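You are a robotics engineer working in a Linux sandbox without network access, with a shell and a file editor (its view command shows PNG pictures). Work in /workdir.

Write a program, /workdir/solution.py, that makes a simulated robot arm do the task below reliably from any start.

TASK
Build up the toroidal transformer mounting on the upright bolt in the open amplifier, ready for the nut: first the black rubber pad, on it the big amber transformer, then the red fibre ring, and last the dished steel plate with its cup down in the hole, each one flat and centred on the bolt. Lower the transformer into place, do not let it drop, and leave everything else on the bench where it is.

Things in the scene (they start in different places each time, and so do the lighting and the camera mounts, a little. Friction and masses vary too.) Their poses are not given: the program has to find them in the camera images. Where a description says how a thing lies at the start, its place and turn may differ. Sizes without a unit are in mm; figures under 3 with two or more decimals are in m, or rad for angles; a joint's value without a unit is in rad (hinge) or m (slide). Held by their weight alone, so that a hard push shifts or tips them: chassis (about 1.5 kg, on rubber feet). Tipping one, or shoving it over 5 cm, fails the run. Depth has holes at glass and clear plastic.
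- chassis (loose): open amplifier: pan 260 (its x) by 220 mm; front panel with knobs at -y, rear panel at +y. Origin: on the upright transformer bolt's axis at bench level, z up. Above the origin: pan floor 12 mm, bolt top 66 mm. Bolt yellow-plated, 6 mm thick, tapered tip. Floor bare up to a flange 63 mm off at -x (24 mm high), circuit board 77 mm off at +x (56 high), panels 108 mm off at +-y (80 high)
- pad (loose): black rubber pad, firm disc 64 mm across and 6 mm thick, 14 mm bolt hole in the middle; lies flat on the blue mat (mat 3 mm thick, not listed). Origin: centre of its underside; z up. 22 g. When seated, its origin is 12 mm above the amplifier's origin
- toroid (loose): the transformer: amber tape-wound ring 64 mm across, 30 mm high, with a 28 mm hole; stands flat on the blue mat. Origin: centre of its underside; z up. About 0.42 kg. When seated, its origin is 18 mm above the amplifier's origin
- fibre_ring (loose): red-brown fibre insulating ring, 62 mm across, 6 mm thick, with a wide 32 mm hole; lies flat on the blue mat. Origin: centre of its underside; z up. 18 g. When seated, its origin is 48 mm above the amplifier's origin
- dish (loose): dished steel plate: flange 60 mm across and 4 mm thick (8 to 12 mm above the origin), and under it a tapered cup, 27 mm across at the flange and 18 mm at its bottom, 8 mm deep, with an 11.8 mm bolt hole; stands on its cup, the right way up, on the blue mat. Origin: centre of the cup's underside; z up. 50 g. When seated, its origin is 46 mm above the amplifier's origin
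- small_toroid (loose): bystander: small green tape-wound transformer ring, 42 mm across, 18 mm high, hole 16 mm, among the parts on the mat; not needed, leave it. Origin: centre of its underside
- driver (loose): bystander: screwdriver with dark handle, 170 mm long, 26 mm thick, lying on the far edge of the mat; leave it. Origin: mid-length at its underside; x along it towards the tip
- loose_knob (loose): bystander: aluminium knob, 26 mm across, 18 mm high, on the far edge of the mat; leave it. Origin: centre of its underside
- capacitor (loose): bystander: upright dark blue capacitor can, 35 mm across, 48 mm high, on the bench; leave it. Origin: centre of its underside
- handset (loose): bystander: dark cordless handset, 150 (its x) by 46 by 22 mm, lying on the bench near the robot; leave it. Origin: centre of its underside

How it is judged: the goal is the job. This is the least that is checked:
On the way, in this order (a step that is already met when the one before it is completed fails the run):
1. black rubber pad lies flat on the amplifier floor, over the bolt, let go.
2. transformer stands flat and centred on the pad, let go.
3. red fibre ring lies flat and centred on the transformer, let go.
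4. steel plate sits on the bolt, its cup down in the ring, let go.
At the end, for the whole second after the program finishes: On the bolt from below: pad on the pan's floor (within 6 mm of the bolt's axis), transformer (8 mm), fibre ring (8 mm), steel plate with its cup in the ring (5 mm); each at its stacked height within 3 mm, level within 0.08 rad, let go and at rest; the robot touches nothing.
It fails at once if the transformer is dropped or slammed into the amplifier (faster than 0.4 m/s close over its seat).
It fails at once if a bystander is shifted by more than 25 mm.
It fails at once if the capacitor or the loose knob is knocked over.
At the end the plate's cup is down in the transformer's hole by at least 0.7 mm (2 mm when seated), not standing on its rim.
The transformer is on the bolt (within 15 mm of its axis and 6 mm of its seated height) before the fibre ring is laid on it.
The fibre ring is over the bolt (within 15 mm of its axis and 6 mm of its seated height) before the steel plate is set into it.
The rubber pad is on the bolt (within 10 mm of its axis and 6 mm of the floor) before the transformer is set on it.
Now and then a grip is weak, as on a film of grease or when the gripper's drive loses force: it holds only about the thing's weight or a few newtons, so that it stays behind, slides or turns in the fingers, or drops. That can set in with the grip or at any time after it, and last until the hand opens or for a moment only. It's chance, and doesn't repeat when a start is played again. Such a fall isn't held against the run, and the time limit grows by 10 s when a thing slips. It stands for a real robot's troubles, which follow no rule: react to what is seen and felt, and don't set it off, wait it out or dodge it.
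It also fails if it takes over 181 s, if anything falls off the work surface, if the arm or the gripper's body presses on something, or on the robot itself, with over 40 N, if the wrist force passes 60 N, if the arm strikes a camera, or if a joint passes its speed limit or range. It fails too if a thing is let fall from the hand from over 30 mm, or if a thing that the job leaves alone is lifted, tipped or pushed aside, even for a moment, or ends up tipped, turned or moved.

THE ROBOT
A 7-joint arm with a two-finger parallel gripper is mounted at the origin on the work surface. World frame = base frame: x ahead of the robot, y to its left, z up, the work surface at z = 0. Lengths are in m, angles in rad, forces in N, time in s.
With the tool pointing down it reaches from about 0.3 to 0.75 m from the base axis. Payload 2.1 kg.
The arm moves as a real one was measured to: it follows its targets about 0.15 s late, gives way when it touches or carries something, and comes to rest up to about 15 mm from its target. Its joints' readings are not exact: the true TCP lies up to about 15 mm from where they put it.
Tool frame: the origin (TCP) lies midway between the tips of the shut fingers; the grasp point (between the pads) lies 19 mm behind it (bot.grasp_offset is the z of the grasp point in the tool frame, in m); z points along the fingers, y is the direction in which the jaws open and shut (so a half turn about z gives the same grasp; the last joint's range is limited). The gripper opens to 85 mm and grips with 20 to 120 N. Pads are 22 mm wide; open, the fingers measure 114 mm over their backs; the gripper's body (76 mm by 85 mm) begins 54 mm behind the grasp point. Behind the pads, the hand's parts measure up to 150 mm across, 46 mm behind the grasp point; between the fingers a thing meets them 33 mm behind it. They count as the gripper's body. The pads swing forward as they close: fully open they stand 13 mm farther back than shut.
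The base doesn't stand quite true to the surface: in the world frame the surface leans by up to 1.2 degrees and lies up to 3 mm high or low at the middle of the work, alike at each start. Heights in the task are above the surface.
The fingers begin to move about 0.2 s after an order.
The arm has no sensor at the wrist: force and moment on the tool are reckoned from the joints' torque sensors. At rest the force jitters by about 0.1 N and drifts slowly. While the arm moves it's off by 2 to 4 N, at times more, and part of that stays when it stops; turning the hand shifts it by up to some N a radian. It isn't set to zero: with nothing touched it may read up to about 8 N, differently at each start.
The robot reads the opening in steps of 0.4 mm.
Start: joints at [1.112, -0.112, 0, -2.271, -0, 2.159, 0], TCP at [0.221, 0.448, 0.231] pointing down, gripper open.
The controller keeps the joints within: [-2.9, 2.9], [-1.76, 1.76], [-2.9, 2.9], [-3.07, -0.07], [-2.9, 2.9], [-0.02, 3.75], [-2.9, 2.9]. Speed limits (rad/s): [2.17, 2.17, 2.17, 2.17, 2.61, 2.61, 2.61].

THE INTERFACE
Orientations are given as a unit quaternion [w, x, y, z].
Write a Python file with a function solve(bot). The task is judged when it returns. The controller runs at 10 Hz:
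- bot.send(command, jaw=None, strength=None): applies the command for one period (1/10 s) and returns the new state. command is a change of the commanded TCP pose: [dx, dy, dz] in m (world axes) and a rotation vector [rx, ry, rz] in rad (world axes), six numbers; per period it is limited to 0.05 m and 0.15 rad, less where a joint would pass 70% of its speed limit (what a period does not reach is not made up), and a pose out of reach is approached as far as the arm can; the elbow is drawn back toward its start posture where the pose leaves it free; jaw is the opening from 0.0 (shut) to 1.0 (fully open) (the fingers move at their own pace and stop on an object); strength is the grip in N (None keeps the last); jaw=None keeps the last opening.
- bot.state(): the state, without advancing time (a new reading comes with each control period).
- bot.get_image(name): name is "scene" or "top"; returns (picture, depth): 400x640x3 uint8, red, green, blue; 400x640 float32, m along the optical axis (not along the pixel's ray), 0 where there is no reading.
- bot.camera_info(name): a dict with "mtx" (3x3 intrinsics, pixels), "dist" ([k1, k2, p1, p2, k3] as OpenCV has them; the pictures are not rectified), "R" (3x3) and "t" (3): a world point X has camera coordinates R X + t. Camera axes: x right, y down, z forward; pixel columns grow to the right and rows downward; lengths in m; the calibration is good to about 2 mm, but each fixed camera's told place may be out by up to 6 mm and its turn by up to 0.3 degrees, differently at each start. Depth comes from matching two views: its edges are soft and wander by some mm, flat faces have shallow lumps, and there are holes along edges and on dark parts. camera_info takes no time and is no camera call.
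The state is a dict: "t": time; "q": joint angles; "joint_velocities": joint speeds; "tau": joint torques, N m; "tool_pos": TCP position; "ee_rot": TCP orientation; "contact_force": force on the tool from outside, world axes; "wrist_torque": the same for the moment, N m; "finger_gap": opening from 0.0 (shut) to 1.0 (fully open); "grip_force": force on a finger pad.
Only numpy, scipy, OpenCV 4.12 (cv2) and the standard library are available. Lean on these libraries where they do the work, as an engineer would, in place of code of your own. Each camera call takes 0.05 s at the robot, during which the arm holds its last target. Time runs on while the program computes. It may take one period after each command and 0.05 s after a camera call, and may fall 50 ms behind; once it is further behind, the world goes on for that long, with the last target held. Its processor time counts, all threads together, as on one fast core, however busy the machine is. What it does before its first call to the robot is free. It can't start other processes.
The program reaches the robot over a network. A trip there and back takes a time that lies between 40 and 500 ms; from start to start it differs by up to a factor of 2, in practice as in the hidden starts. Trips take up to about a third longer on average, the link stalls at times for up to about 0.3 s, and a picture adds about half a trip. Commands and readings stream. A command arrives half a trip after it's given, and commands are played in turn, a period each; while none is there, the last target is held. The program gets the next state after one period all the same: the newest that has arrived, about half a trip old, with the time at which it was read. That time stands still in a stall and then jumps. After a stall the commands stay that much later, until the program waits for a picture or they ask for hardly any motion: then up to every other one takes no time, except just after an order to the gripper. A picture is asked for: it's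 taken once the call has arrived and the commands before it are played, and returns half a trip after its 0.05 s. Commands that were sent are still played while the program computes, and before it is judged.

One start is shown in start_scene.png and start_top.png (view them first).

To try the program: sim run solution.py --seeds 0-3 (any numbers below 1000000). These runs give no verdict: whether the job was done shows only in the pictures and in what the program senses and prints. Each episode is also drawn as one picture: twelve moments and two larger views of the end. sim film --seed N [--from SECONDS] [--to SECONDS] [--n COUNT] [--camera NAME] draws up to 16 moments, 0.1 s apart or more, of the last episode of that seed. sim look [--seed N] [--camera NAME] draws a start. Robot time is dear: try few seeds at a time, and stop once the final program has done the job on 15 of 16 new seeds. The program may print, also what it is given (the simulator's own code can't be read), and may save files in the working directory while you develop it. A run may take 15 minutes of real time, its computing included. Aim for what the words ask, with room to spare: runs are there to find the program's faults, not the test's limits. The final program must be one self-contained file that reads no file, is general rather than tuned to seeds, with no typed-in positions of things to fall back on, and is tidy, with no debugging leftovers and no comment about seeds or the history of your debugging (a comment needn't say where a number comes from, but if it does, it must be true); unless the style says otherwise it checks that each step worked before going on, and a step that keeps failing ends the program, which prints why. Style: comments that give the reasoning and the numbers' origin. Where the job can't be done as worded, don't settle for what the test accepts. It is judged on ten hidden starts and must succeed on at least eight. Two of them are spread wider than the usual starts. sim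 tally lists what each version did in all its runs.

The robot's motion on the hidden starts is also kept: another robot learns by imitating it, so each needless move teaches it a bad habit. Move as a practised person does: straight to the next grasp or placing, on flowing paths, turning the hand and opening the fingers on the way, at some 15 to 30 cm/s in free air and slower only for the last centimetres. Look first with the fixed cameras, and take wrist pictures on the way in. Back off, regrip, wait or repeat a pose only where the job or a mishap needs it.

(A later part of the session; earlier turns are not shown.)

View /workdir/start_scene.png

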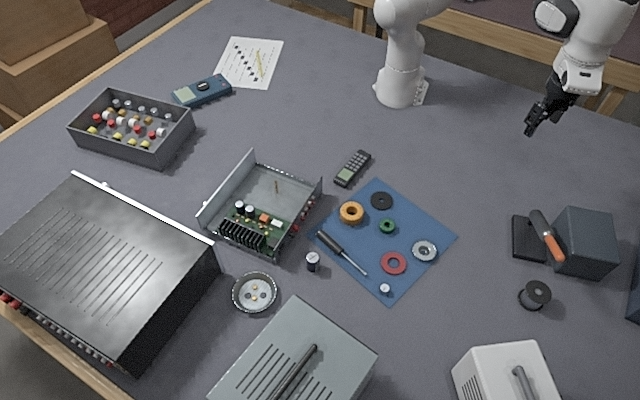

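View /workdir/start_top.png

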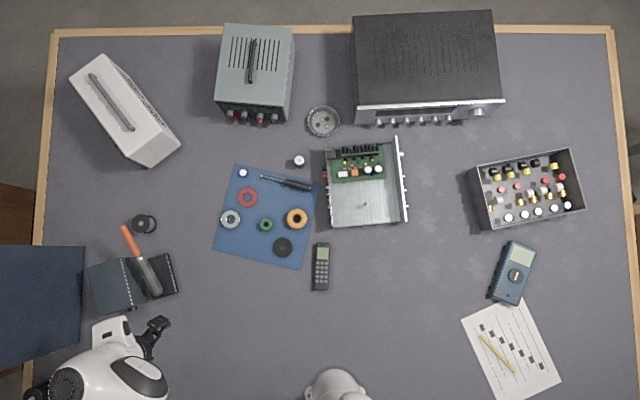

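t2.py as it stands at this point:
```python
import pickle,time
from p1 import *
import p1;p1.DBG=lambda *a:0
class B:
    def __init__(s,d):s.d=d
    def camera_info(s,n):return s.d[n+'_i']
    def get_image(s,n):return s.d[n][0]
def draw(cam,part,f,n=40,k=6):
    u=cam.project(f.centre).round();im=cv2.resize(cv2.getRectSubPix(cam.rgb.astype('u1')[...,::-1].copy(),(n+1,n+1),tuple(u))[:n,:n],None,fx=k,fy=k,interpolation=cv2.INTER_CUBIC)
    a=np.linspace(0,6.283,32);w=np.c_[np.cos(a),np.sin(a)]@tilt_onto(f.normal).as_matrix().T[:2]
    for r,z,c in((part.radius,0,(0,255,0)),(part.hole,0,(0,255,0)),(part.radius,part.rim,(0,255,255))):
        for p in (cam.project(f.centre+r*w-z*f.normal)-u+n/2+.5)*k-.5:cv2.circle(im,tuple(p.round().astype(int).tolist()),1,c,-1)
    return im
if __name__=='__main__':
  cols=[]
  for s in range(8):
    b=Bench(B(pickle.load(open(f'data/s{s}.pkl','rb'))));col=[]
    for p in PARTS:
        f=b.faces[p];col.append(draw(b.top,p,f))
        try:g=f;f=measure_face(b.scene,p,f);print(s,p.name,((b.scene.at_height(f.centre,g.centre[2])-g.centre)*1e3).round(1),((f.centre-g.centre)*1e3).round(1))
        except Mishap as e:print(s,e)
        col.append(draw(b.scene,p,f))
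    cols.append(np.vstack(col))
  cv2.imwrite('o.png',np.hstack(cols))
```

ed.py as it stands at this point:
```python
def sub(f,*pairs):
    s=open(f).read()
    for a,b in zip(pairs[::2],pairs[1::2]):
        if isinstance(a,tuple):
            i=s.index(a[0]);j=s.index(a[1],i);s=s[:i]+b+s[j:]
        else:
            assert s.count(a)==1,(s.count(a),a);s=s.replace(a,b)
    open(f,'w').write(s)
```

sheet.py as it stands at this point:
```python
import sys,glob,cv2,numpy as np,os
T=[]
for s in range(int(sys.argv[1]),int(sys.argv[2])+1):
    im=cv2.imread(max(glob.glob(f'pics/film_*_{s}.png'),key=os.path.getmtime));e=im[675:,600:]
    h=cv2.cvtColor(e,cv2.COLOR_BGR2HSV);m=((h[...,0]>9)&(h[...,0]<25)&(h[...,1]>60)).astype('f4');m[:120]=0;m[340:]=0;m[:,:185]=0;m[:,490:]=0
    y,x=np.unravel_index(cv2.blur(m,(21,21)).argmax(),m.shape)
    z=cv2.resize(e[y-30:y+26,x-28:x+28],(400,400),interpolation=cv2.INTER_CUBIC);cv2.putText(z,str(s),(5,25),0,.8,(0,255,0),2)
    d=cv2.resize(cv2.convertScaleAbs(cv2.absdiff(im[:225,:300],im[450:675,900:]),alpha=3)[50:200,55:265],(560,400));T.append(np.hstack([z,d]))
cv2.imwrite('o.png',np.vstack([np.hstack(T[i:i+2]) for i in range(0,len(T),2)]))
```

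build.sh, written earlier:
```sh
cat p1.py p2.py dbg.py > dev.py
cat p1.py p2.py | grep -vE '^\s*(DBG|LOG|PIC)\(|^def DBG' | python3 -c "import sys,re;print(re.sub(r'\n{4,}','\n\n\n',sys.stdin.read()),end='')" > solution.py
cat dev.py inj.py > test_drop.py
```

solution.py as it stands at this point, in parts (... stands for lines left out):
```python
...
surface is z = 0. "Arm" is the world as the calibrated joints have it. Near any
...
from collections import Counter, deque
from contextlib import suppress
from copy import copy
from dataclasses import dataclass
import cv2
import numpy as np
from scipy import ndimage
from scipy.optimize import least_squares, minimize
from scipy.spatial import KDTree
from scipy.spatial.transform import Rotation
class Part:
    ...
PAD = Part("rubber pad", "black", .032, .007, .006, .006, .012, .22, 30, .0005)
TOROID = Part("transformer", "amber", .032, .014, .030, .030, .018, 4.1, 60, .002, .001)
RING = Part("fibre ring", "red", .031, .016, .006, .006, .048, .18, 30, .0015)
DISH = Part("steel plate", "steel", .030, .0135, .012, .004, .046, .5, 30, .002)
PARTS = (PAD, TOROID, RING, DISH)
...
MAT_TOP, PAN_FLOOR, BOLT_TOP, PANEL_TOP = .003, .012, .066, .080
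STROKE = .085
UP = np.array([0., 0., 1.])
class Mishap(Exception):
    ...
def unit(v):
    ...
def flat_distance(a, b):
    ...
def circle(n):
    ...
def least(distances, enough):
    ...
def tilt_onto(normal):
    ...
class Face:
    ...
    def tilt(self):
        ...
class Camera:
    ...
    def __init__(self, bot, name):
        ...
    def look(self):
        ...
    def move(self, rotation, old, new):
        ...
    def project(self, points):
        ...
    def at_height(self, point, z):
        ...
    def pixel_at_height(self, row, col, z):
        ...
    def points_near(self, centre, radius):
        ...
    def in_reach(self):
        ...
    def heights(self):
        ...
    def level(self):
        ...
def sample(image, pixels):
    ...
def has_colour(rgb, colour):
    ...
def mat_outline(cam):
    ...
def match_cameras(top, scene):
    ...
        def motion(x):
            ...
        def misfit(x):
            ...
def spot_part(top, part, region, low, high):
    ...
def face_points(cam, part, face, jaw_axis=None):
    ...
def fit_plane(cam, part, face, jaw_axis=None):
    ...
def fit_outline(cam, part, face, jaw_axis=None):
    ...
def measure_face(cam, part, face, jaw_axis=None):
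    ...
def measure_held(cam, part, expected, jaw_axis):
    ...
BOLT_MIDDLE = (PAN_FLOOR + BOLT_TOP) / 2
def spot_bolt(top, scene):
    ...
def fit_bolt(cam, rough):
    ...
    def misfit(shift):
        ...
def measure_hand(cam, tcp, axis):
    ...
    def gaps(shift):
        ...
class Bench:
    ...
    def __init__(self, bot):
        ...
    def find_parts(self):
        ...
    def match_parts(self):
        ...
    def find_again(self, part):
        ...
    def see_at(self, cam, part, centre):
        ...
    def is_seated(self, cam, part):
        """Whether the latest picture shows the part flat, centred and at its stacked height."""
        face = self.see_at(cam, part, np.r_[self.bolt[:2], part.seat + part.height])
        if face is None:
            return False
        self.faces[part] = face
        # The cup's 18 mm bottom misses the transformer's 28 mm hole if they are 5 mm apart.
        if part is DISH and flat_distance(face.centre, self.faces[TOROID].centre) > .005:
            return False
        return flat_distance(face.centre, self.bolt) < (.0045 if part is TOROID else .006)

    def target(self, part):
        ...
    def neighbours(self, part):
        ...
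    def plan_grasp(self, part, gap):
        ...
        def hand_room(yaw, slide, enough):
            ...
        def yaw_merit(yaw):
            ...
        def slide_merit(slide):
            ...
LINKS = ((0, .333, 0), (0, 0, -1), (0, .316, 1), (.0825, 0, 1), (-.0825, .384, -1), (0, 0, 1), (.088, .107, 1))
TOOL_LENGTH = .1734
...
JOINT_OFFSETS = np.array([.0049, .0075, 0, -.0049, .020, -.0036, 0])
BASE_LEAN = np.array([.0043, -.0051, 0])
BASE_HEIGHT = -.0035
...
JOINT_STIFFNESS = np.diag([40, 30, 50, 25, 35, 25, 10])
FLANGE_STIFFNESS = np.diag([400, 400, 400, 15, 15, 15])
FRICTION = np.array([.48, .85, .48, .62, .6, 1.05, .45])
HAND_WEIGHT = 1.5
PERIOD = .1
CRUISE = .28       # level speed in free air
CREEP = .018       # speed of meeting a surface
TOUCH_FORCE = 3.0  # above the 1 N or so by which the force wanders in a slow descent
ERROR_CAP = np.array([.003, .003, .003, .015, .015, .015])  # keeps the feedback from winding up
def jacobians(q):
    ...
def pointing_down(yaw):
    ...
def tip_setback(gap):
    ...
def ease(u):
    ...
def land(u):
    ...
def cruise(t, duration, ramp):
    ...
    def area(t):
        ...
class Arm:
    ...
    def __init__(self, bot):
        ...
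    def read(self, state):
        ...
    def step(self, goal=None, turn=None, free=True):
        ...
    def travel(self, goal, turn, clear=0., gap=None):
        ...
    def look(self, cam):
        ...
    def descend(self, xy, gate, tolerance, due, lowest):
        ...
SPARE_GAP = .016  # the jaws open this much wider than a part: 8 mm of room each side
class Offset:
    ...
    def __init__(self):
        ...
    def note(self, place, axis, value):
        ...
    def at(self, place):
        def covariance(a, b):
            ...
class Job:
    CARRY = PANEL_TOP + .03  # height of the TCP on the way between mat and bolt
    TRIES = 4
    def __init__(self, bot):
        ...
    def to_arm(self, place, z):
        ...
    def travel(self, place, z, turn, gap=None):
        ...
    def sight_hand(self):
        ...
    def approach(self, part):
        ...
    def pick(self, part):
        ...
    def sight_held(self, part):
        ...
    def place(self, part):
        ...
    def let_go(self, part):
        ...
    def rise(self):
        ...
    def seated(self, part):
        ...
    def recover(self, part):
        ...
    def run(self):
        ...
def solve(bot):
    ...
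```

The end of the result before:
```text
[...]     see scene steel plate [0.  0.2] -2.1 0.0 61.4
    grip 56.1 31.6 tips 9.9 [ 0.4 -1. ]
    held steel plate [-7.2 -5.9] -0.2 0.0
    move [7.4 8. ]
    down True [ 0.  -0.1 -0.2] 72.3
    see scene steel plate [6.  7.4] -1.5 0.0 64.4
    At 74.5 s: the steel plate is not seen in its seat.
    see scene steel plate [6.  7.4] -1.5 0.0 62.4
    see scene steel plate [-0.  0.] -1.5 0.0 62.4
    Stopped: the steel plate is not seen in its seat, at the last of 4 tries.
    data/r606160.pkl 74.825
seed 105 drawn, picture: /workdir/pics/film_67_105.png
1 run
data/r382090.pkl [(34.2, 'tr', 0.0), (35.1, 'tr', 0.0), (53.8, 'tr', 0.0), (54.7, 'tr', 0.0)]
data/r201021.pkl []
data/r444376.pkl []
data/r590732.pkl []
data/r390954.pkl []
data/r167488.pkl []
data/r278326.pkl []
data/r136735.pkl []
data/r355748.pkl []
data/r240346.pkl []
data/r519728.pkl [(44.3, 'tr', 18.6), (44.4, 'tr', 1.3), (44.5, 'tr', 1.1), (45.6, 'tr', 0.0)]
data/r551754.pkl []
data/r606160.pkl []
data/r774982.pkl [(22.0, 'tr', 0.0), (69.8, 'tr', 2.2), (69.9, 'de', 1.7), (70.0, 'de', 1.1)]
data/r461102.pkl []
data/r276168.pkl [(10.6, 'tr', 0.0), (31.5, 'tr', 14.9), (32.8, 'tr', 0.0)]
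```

```bash
cd /workdir; cat > t15.py <<'E'
from t2 import *
import glob,os,dev
if not os.path.exists('cases.pkl'):
  C=[]
  for f in sorted(glob.glob('data/r*.pkl')):
    if f[6:12] in('382090',):continue
    I,L,P=pickle.load(open(f,'rb'));d={n+'_i':I[n] for n in I};d['top']=[P[0][1]];d['scene']=[P[1][1]];b=Bench(B(d));S=[p for p in P if p[0]=='scene']
    for k in([-1] if '606160' not in f else [9,10,13,-1]):
        d['scene']=[S[k][1]];b.scene.look();c=copy(b.scene);c.bot=None;c.rays=None;C.append((f,c,np.r_[b.bolt[:2],.058]))
  pickle.dump(C,open('cases.pkl','wb'))
T=[];E=[]
for f,c,x in pickle.load(open('cases.pkl','rb')):
    g=measure_face(c,DISH,Face(x,UP));e=(c.at_height(g.centre,.058)-x)[:2]*1e3;E.append(e);im=draw(c,DISH,g,36,9);cv2.putText(im,f[6:12]+str(e.round(1)),(0,15),0,.5,(255,)*3);T.append(im)
print(np.mean(E,0),np.std(E,0),np.hypot(*np.array(E).T).round(1))
T+=T[:1]*(-len(T)%6);cv2.imwrite('o.png',np.vstack([np.hstack(T[i:i+6]) for i in range(0,len(T),6)]))
E
python3 t15.py
```

View /workdir/o.png

```text
[1.02018342 1.77360614] [2.69874028 2.8619822 ] [3.8 2.  2.  3.9 2.2 2.6 5.5 3.4 0.8 2.1 1.8 1.3 3.4 6.7 6.7 7.5 9.5 2.1]
```

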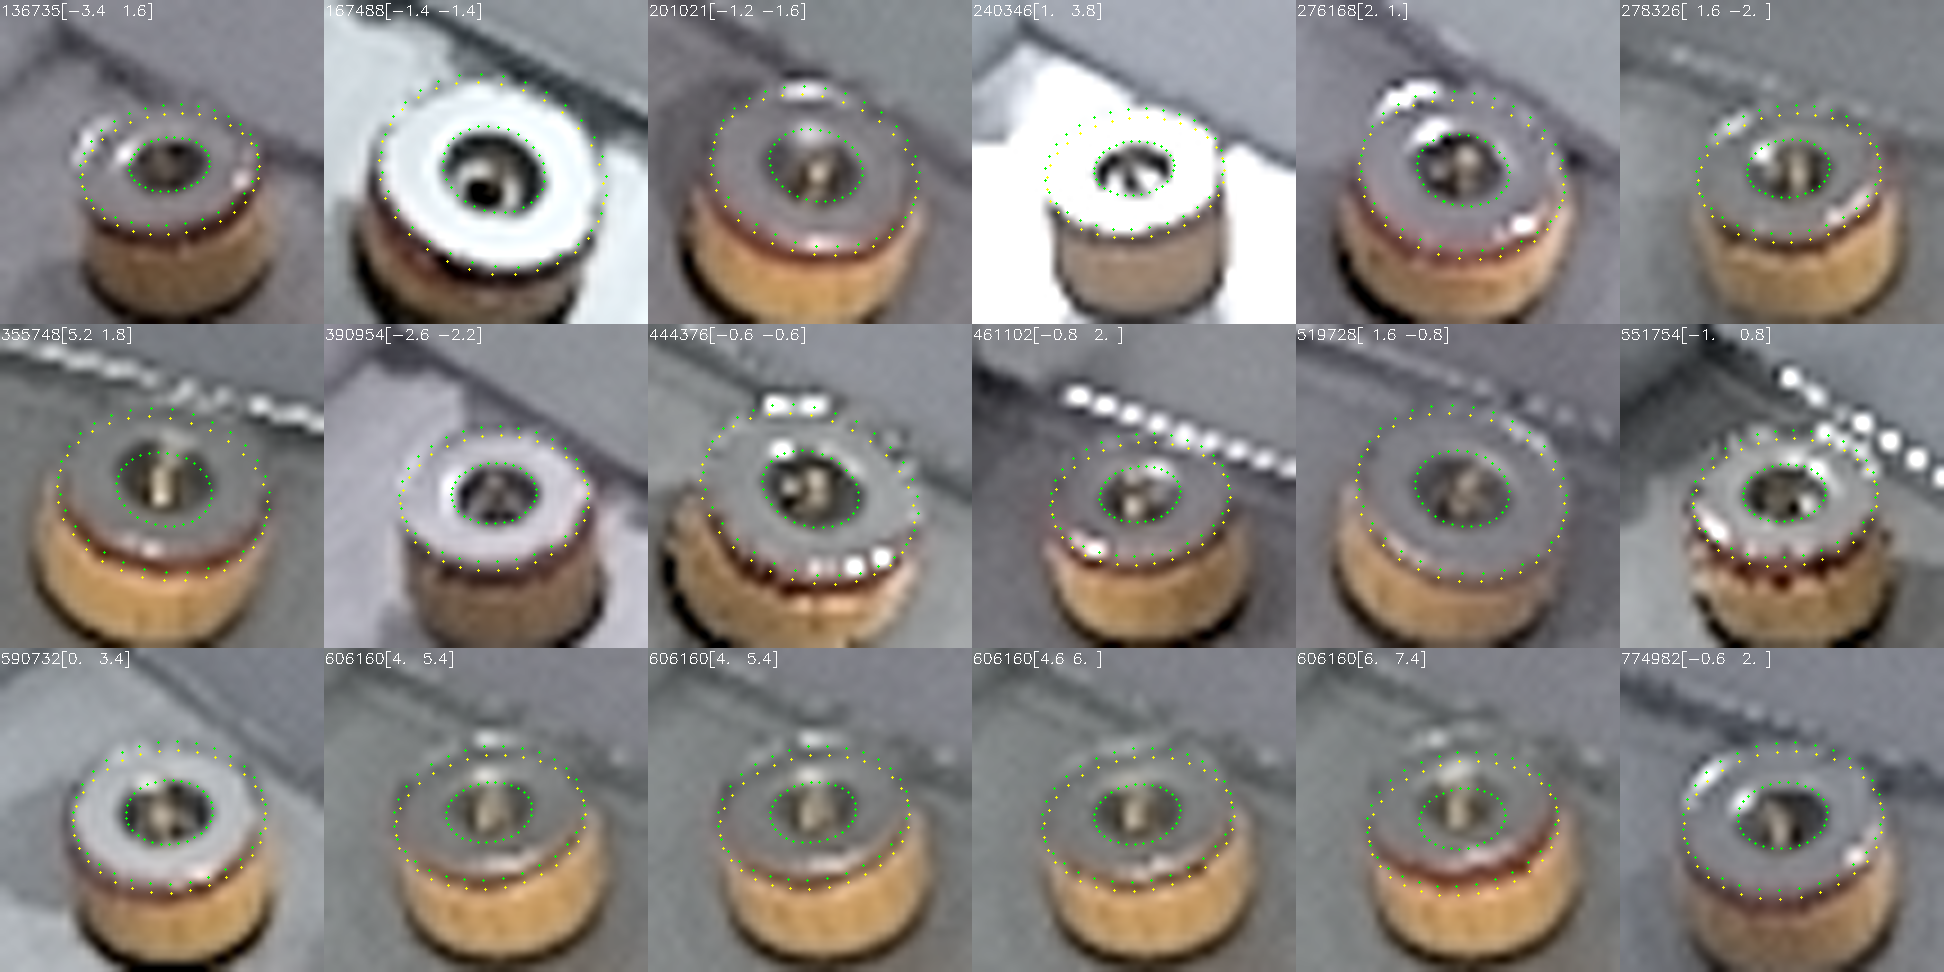

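```bash
cd /workdir; cat > e16.py <<'E'
from ed import sub
sub('p1.py',("        # The cup's 18 mm","        return flat_distance(face.centre, self.bolt) <"),'''        if part is DISH:
            # Flat at this height, it is on the bolt. Its 18 mm cup bottom misses the transformer's
            # 28 mm hole if they are 5 mm apart. That is checked only across the line of sight,
            # since along it the ring's edge can pass for the grey plate's.
            across = unit(np.cross(UP, cam.origin - face.centre))
            return abs((face.centre - self.faces[TOROID].centre) @ across) < .005
''')
E
python3 e16.py; sh build.sh; sim run solution.py --seeds 200-207 | grep -v drawn; python3 sheet.py 200 207
```

View /workdir/o.png

```text
seed 200: ran (71.94 s, 0.56 s of it while the program computed)
  peaks (forces smoothed over 0.04 s; joint_speed as a share of its limit): {'wrist_N': 12.07, 'joint_speed': 0.47}
  printed:
    At 30.6 s: the transformer is not seen in its seat.
    The stack is ready for the nut.
seed 201: ran (57.65 s, 0.5 s of it while the program computed)
  peaks (forces smoothed over 0.04 s; joint_speed as a share of its limit): {'wrist_N': 15.75, 'joint_speed': 0.31}
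  printed:
    At 20.1 s: the grip on the transformer is weak.
    The stack is ready for the nut.
seed 202: ran (50.42 s, 0.43 s of it while the program computed)
  peaks (forces smoothed over 0.04 s; joint_speed as a share of its limit): {'wrist_N': 17.84, 'joint_speed': 0.38}
  printed:
    The stack is ready for the nut.
seed 203: ran (70.66 s, 0.55 s of it while the program computed)
  peaks (forces smoothed over 0.04 s; joint_speed as a share of its limit): {'wrist_N': 15.58, 'joint_speed': 0.46}
  printed:
    At 31.8 s: the grip on the fibre ring is weak.
    At 56.0 s: the steel plate is not seen in its seat.
    The stack is ready for the nut.
seed 204: ran (50.34 s, 0.42 s of it while the program computed)
  peaks (forces smoothed over 0.04 s; joint_speed as a share of its limit): {'wrist_N': 12.63, 'joint_speed': 0.41}
  printed:
    The stack is ready for the nut.
seed 205: ran (50.07 s, 0.4 s of it while the program computed)
  peaks (forces smoothed over 0.04 s; joint_speed as a share of its limit): {'wrist_N': 13.66, 'joint_speed': 0.4}
  printed:
    The stack is ready for the nut.
seed 206: ran (48.27 s, 0.46 s of it while the program computed)
  peaks (forces smoothed over 0.04 s; joint_speed as a share of its limit): {'wrist_N': 14.11, 'joint_speed': 0.31}
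  printed:
    The stack is ready for the nut.
seed 207: ran (66.06 s, 0.44 s of it while the program computed)
  peaks (forces smoothed over 0.04 s; joint_speed as a share of its limit): {'wrist_N': 19.08, 'joint_speed': 0.37}
  printed:
    At 29.5 s: the grip on the fibre ring is weak.
    At 38.1 s: the grip on the fibre ring is weak.
    The stack is ready for the nut.
8 run
```

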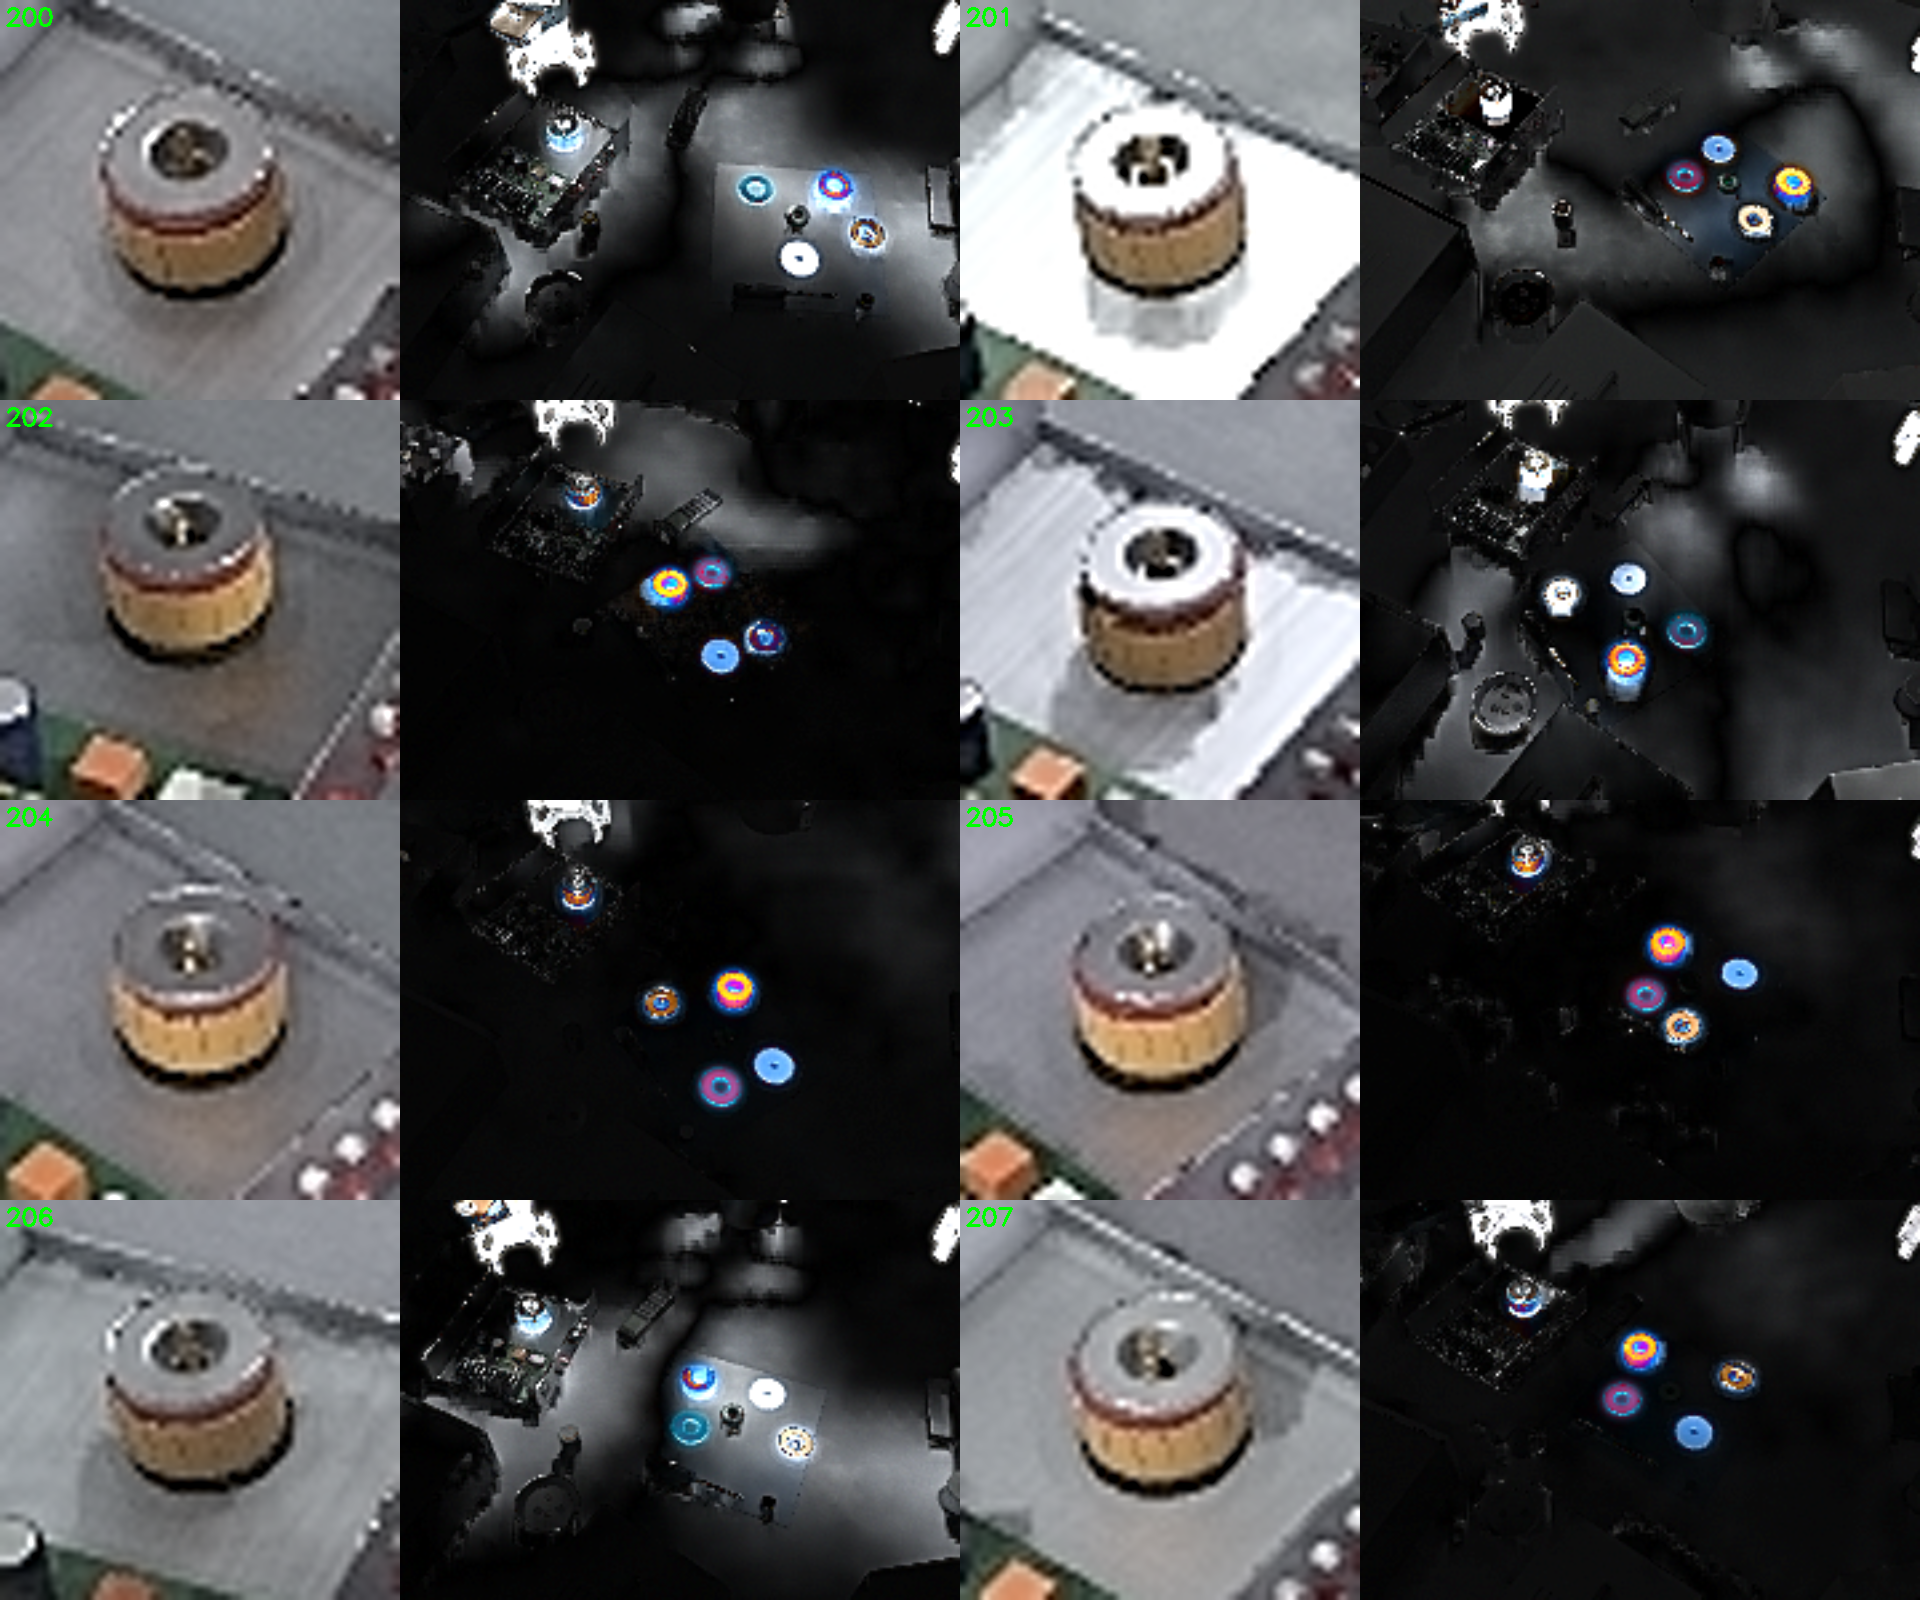

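```bash
cd /workdir; sim run dev.py --seeds 200,203 | tee out.txt; python3 t6.py $(grep -oP 'data/r\K\d+' out.txt) 606160 240346 461102 551754 136735 444376 519728 355748 | cut -c1-110
```

View /workdir/o.png

```text
seed 200: ran (94.02 s, 0.57 s of it while the program computed)
  peaks (forces smoothed over 0.04 s; joint_speed as a share of its limit): {'wrist_N': 12.79, 'joint_speed': 0.38}
  printed:
    match [1.2 0.2 1.8 1.  0.6 0.6]
    spot 20 70.190636 11.714769 6
    bolt [ 563.1 -149.4   39. ] -0.1 -0.1
    hand [ 3.5 -1.5] 442 16 420
    touch rubber pad -0.7 [ 0.2 -0.6]
    grip 60.6 32.4 tips 1.1 [-2.4  2.3]
    hand [-0.7  0.5] 571 139 503
    held rubber pad [-0.8 -2. ] -0.2 0.0
    move [ 0.1 -1.2]
    down True [-0.1 -0.8 -0.1] 12.9
    hand [1.1 0.5] 464 20 447
    see scene rubber pad [0.8 1.4] -0.9 0.0 100.0
    grip 62.4 66.1 tips 8.5 [0.9 0. ]
    hand [ 1.8 -0.2] 550 133 507
    held transformer [-6.6 -2. ] 1.0 0.0
    move [-1.2  3.6]
    down True [ 2.  -0.3  0.3] 25.6
    hand [0.4 0. ] 436 47 406
    see top transformer [4.8 2.4] -0.6 0.0 100.0
    At 30.2 s: the transformer is not seen in its seat.
    see scene transformer [0.  0.4] -2.3 0.0 97.3
    hand [ 1.1 -0.5] 532 133 468
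    grip 62.4 66.4 tips 8.7 [ 1.4 -0.8]
    hand [0.3 0.4] 577 143 517
    At 39.1 s: the scene camera does not see the transformer where it should be.
    see scene transformer [-1.6  0.2] -1.9 0.0 100.0
    hand [0.9 1. ] 538 137 489
    grip 62.4 66.1 tips 9.0 [ 0.8 -0.7]
    hand [-0.7  1.2] 567 141 505
    held transformer [-6.5 -6.6] 0.8 0.0
    move [5.4 6.1]
    down True [-0.9 -1.5  0.9] 51.4
    hand [-0.3 -0.1] 424 43 407
    see top transformer [3.6 5.4] -0.6 0.0 100.0
    At 56.0 s: the transformer is not seen in its seat.
    see scene transformer [0.2 0.4] -3.0 0.0 97.2
    hand [1.1 0. ] 504 112 455
    grip 62.4 66.0 tips 9.0 [ 2.  -0.3]
    hand [-0. -1.] 579 141 529
    held transformer [-5.6 -1.6] 1.3 0.0
    move [3.4 3.2]
    down True [ 0.5 -0.5  0.3] 66.7
    hand [-0.1 -1.1] 411 37 388
    see scene transformer [1.6 1.6] -2.9 0.0 98.1
    touch fibre ring -0.3 [1.6 0. ]
    grip 60.3 32.5 tips 1.2 [ 2.1 -0.6]
    hand [ 0.2 -0.3] 542 121 478
    held fibre ring [0.  0.4] 1.3 0.0
    move [-1.  1.]
    down True [ 0.3  1.  -0.3] 77.6
    hand [0.1 0.7] 505 19 467
    see scene fibre ring [0.6 1.2] -1.6 0.0 100.0
    grip 57.8 31.1 tips 4.9 [ 1.8 -0.8]
    hand [-0.7 -0.1] 591 142 515
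    held steel plate [0.6 1.2] -0.5 0.0
    move [-1.9  0.2]
    down True [0.7 0.5 3.4] 90.1
    see scene steel plate [0.8 4.4] -3.6 0.0 100.0
    The stack is ready for the nut.
    data/r8976.pkl 92.5167
seed 203: ran (66.01 s, 0.52 s of it while the program computed)
  peaks (forces smoothed over 0.04 s; joint_speed as a share of its limit): {'wrist_N': 15.49, 'joint_speed': 0.46}
  printed:
    match [ 0.8 -1.2  2.8  0.6  1.8 -0.6]
    spot 10 115.47496 20.34653 7
    bolt [ 411.8 -215.    39. ] -1.4 -0.4
    hand [10.3 -3.5] 455 63 432
    touch rubber pad -0.6 [ 2.  -0.7]
    grip 60.6 32.5 tips 2.4 [0.3 3.1]
    hand [ 0.4 -1.9] 516 122 461
    held rubber pad [-3.1 -2.1] 0.5 0.0
    move [0.5 3. ]
    down True [-0.1 -1.6 -1.3] 12.9
    hand [ 0.2 -2.2] 501 83 485
    see scene rubber pad [1.8 1. ] -1.6 0.0 100.0
    grip 62.7 66.4 tips 7.4 [ 1.8 -2. ]
    hand [-1.   0.5] 529 138 477
    held transformer [3.3 6.2] -7.1 0.0
    move [-0.1 -3.8]
    down True [ 0.7 -0.7 -2.2] 24.9
    hand [ 0.2 -1.3] 467 54 439
    see top transformer [ 5.  -0.4] -0.8 0.0 100.0
    At 29.5 s: the transformer is not seen in its seat.
    see scene transformer [-1.4  1.6] -3.6 0.0 100.0
    hand [1.3 0.4] 497 126 450
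    grip 62.4 65.6 tips 8.7 [ 2.5 -1.4]
    hand [0.2 0.1] 501 100 437
    held transformer [-2.6  1. ] -1.5 0.0
    move [2.9 0.7]
    down True [ 0.3 -1.  -0.2] 40.0
    hand [-0.1 -0.1] 482 64 450
    see scene transformer [-0.4 -0.4] -3.1 0.0 100.0
    touch fibre ring -0.9 [ 1.2 -0.9]
    grip 59.6 32.7 tips 1.1 [-2.4  3.9]
    hand [-0.3 -1. ] 461 77 403
    held fibre ring [ 2.3 -0. ] -1.1 0.0
    move [-1.7 -0.5]
    down True [-0.6 -2.2  0.5] 52.1
    hand [ 0.2 -0.3] 501 97 472
    see top fibre ring [2.4 1. ] -0.7 0.0 100.0
    grip 57.5 32.0 tips 5.5 [1.6 1.1]
    hand [-1.  -0.5] 515 126 464
    held steel plate [3.4 3.3] -2.2 0.0
    move [-2.8 -3.3]
    down True [ 1.  -0.3  3.6] 62.4
    see scene steel plate [-2.6  2. ] -3.3 0.0 100.0
    The stack is ready for the nut.
    data/r614637.pkl 64.5667
seed 200 drawn, picture: /workdir/pics/film_77_200.png
seed 203 drawn, picture: /workdir/pics/film_77_203.png
2 run
8976 [ 563.1 -149.4   39.0] 0.7255514731658116
rubber hand [-0.3  0.8] held [ 0.1  3.9] dz -0.9 placed [ 2.0  5.8] vs bolt [ 1.5  0.5] | moved before [ 3.3 -
transf hand [ 1.1 -0.5] held [-4.6  7.0] dz -1.0 placed [-3.2  7.4] vs bolt [ 0.0  0.0] | moved before [ 1.1 -
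fibre  hand [ 1.0 -0.1] held [ 6.4  5.7] dz -7.7 placed [-3.1  5.6] vs bolt [ 0.0  0.0] | moved before [ 0.5 -
steel  hand [ 1.2  1.2] held [ 17.3   4.7] dz -14.7 placed [-4.7  4.7] vs bolt [ 0.0  0.0] | moved before [ 0.
614637 [ 411.1 -215.5   39.0] 0.6745176702171456
rubber hand [ 2.8 -7.5] held [ 0.5 -3.3] dz -1.7 placed [ 2.5 -2.3] vs bolt [ 2.0 -0.3] | moved before [ 4.5 -
transf hand [ 2.6 -6.4] held [ 6.8 -3.0] dz -3.8 placed [ 2.1  1.2] vs bolt [ 0.0  0.0] | moved before [ 3.2 -
fibre  hand [ 3.3 -7.3] held [10.2 -0.7] dz -9.8 placed [ 3.0 -0.6] vs bolt [ 0.0  0.0] | moved before [ 0.0 -
steel  hand [ 2.3 -7.8] held [19.1 -3.9] dz -9.7 placed [ 6.7 -2.4] vs bolt [ 0.0  0.0] | moved before [ 6.7  
606160 [ 504.7 -260.2   39.0] 0.8071134920302413
rubber hand [-2.5  0.5] held [ 1.9  6.8] dz -1.3 placed [ 1.2  7.5] vs bolt [ 1.1  0.5] | moved before [ 3.5 -
transf hand [-1.3  0.7] held [ 1.8  5.9] dz -2.8 placed [ 1.0  6.8] vs bolt [ 1.6  1.5] | moved before [ 2.1 -
fibre  hand [-1.8  0.5] held [ 2.4  7.4] dz -1.5 placed [-2.0  7.0] vs bolt [-1.5  1.6] | moved before [ 1.2  
steel  hand [-1.4  1.4] held [ 1.7  4.5] dz -4.9 placed [ 5.8  5.2] vs bolt [ 6.7  0.8] | moved before [ 1.5 -
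240346 [ 436.7 -263.3   39.0] 0.743081996005285
rubber hand [ 4.1 -5.5] held [ 2.2 -1.9] dz -0.5 placed [ 4.6 -0.4] vs bolt [ 2.1 -0.3] | moved before [ 2.1 -
transf hand [ 3.8 -5.3] held [ 3.0 -1.7] dz -1.6 placed [ 9.9 -0.1] vs bolt [ 4.2  1.3] | moved before [ 5.4 -
fibre  hand [ 5.1 -5.1] held [ 5.1 -3.7] dz -3.6 placed [ 6.7 -0.7] vs bolt [ 2.7  2.7] | moved before [ 2.3 -
steel  hand [ 3.8 -6.3] held [ 4.9 -1.5] dz -3.8 placed [ 5.9  0.2] vs bolt [ 3.3  2.1] | moved before [ 5.9 -
461102 [ 461.3 -285.6   39.0] 0.7871027388225454
rubber hand [-7.9  2.8] held [-5.9  7.4] dz 0.1 placed [-4.7  8.9] vs bolt [ 2.5  1.7] | moved before [ 2.0 -0
transf hand [-7.2  3.8] held [-5.5  7.5] dz -0.4 placed [-5.9  9.3] vs bolt [-0.3  1.7] | moved before [ 1.7 -
fibre  hand [-7.1  2.5] held [-6.9 10.5] dz -1.3 placed [-9.3  9.8] vs bolt [-1.3  0.7] | moved before [ 0.8 -
steel  hand [-7.2  3.4] held [ 1.8  7.7] dz -7.1 placed [-2.9 10.1] vs bolt [ 0.8  2.0] | moved before [ 1.7  
551754 [ 452.7 -222.5   39.0] 0.7012647999013168
rubber hand [ 1.0  0.3] held [-2.1  3.2] dz -0.3 placed [-0.1  5.9] vs bolt [ 2.4  0.3] | moved before [ 1.2  
transf hand [-0.1 -0.8] held [ 2.0  3.5] dz -1.8 placed [ 3.2  5.4] vs bolt [ 0.6  0.8] | moved before [ 3.8 -
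fibre  hand [ 0.9  0.5] held [ 2.1  5.2] dz -3.2 placed [ 1.9  5.4] vs bolt [ 0.3  0.3] | moved before [ 2.2 -
steel  hand [ 1.2 -0.0] held [ 5.0  2.0] dz -1.9 placed [ 4.6  4.4] vs bolt [-0.2  1.3] | moved before [ 1.2 -
136735 [ 445.6 -275.3   39.0] 0.7530533282561497
rubber hand [ 1.6 -5.6] held [ 3.4  0.3] dz 0.7 placed [ 4.6  2.3] vs bolt [-0.7  1.0] | moved before [ 2.5 -0
transf hand [ 1.2 -5.0] held [ 0.2 -0.3] dz -1.7 placed [ 1.9  2.5] vs bolt [-1.8  3.1] | moved before [ 4.6 -
fibre  hand [ 1.8 -4.4] held [ 2.0  0.3] dz -2.1 placed [ 3.4  1.5] vs bolt [-1.1  3.2] | moved before [ 1.6  
steel  hand [ 1.2 -4.2] held [ 9.7  1.7] dz -4.3 placed [ 7.4  3.2] vs bolt [-1.4  3.5] | moved before [ 2.2  
444376 [ 431.6  356.3   39.0] 0.0353665609758029
rubber hand [-1.1  5.4] held [-7.4  7.5] dz -0.5 placed [-6.5  5.1] vs bolt [ 1.2 -0.0] | moved before [ 0.6 -
transf hand [-1.1  5.5] held [-10.5   9.7] dz -0.8 placed [-7.8  6.8] vs bolt [-0.5  1.8] | moved before [ 1.4
fibre  hand [-2.1  5.6] held [-6.4  7.8] dz -0.3 placed [-9.3  7.5] vs bolt [-1.8  0.5] | moved before [ 1.7 -
steel  hand [-1.4  5.4] held [-2.6  8.5] dz -1.4 placed [-4.9  5.6] vs bolt [-0.6 -0.6] | moved before [ 2.0  
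519728 [ 457.5  295.3   39.0] 0.1733323311822605
rubber hand [-4.0  4.1] held [-7.8  9.1] dz -0.2 placed [-7.1  7.3] vs bolt [ 2.8  0.7] | moved before [ 2.9 -
transf hand [-4.6  4.5] held [-6.7  9.0] dz -1.4 placed [-7.3  6.9] vs bolt [-0.5 -0.3] | moved before [ 1.9 -
fibre  hand [-4.9  6.1] held [-8.0  9.1] dz -0.3 placed [-9.3  9.0] vs bolt [-0.1  0.4] | moved before [ 2.3 -
steel  hand [-3.9  4.5] held [-5.8  8.5] dz -4.3 placed [-7.9  6.6] vs bolt [ 1.4 -1.1] | moved before [ 1.2 -
355748 [ 430.7  232.6   39.0] 0.20314200036016936
rubber hand [-7.5  3.4] held [-10.8   6.1] dz -0.2 placed [-10.3   5.4] vs bolt [ 1.1  0.2] | moved before [ 1
transf hand [-7.8  4.2] held [-9.5  7.4] dz -0.4 placed [-10.2   5.2] vs bolt [ 1.4  0.1] | moved before [ 1.2
fibre  hand [-8.0  5.0] held [-9.2  5.6] dz -1.0 placed [-13.3   5.1] vs bolt [-1.4  1.3] | moved before [ 3.6
steel  hand [-7.9  4.9] held [-8.5  7.4] dz -2.4 placed [-5.5  6.0] vs bolt [ 5.4  0.7] | moved before [ 3.4 -
```

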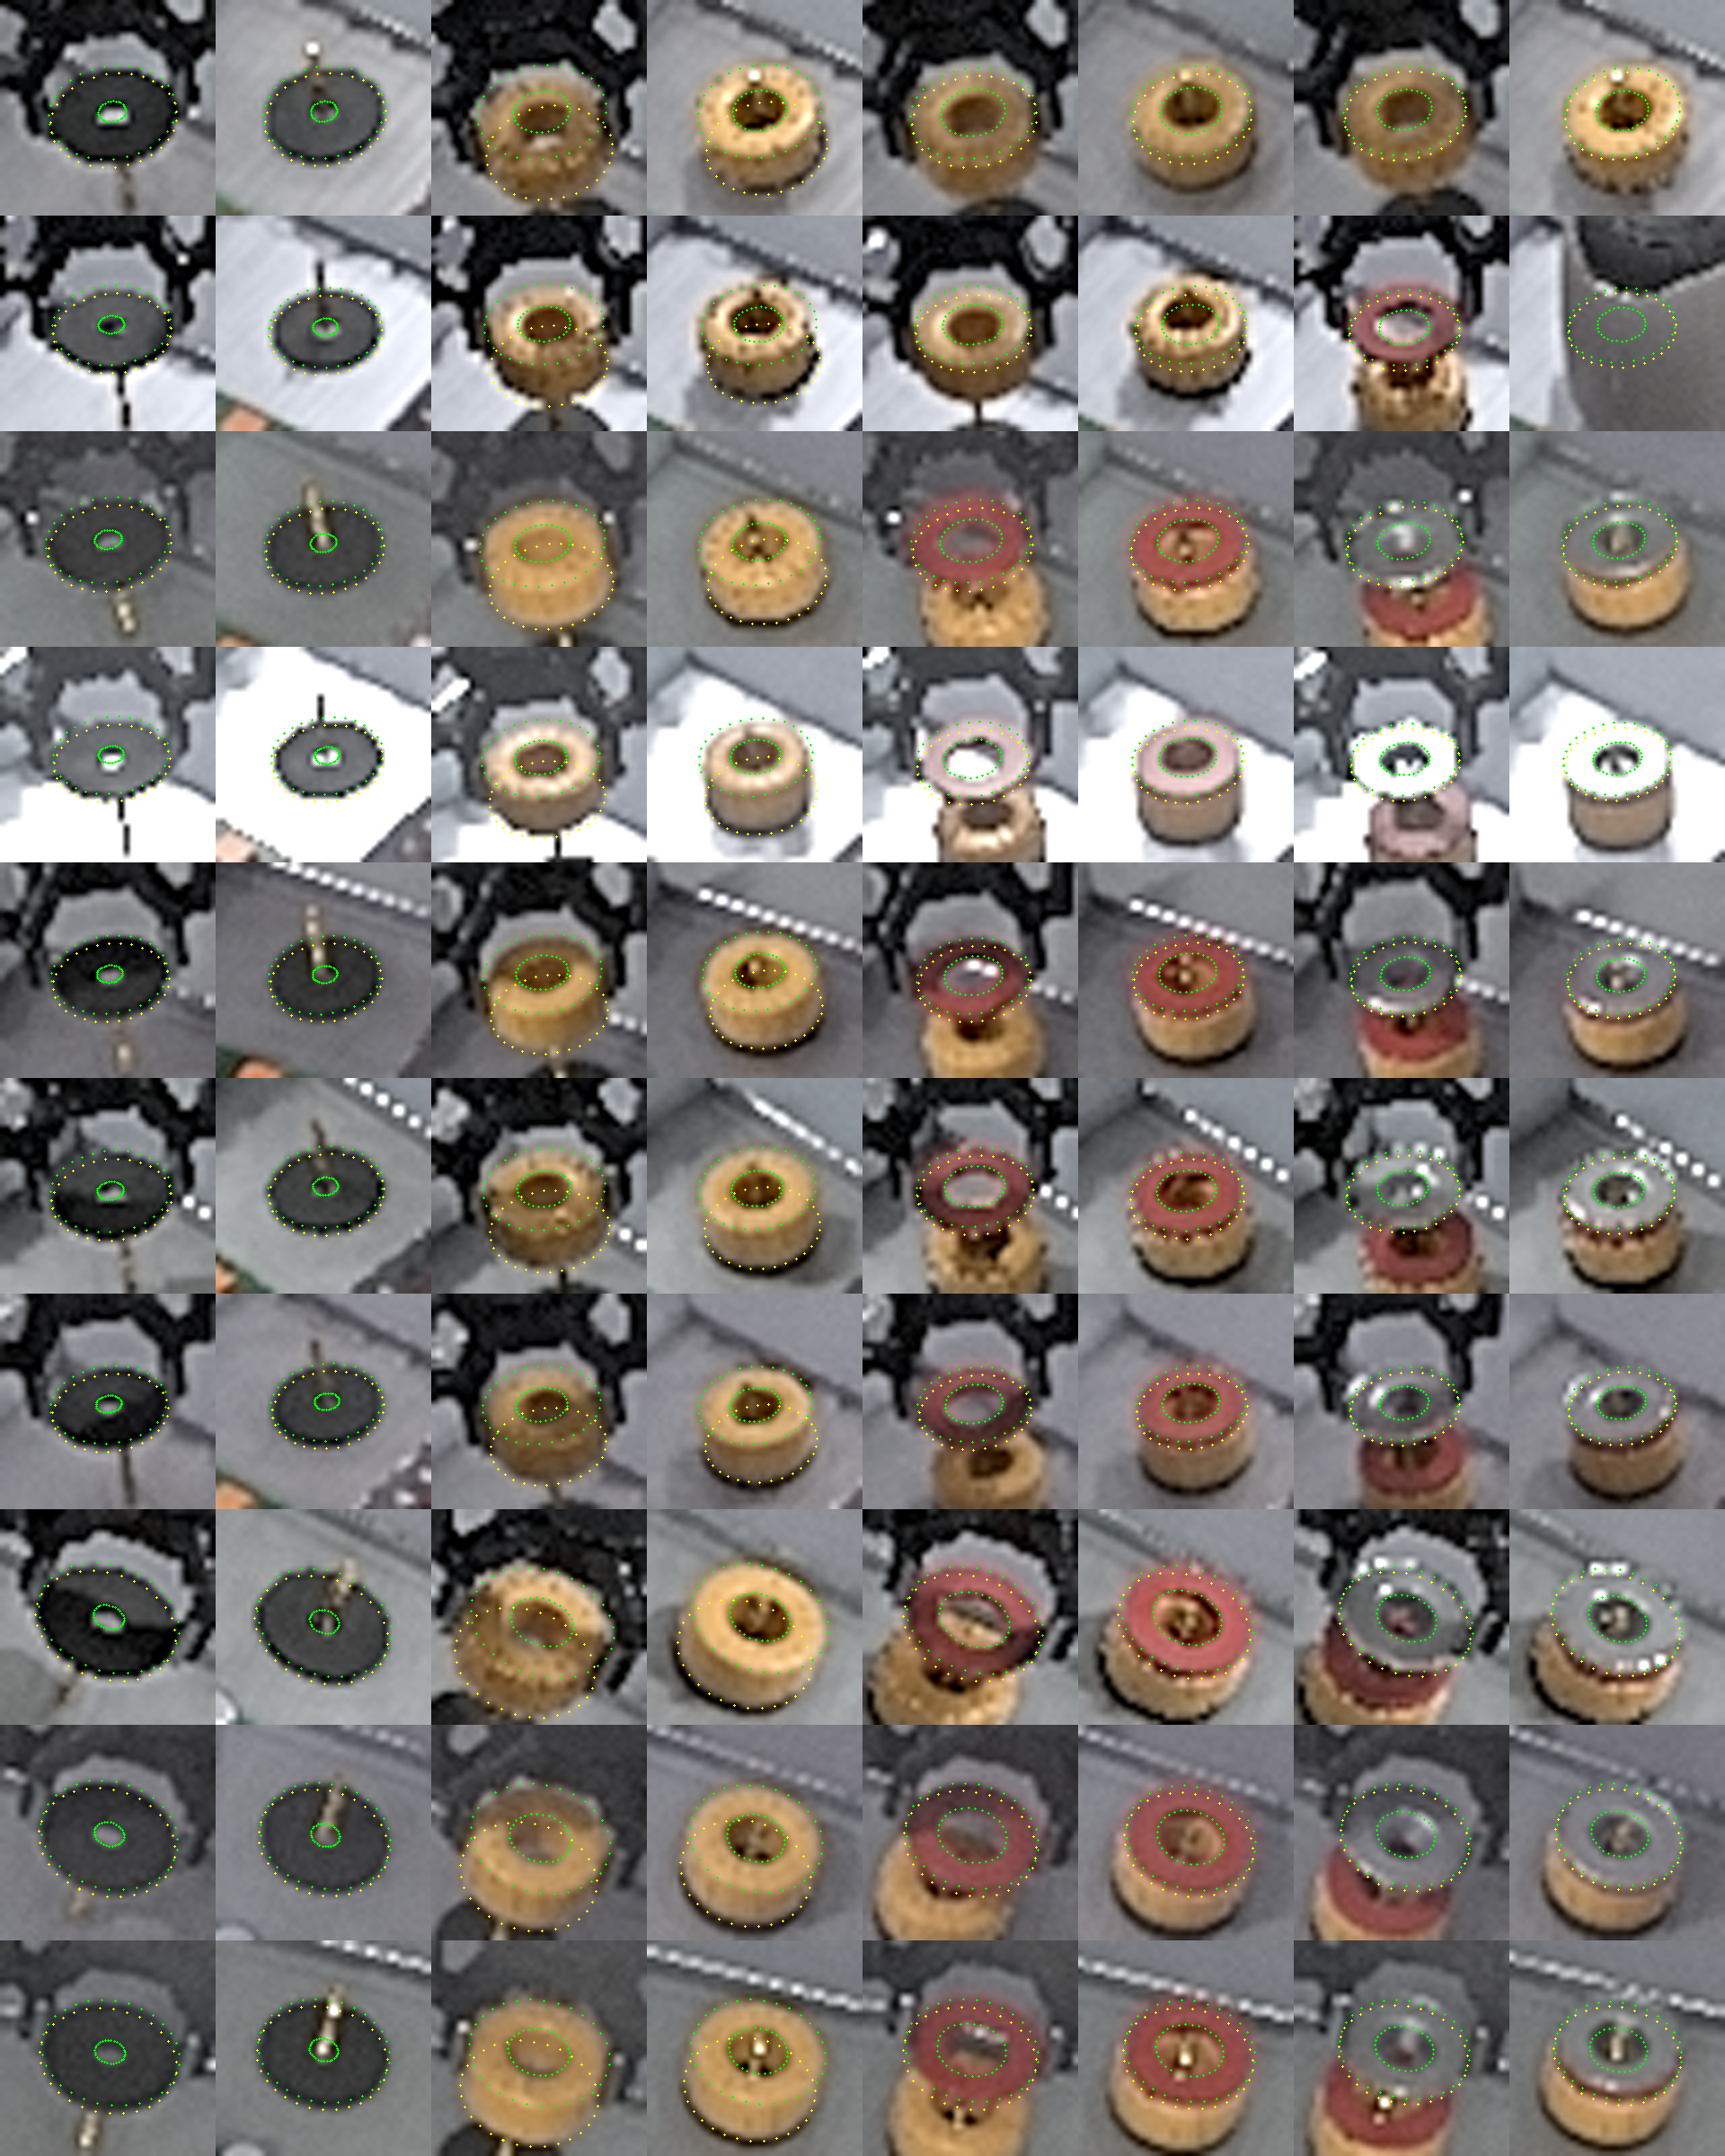

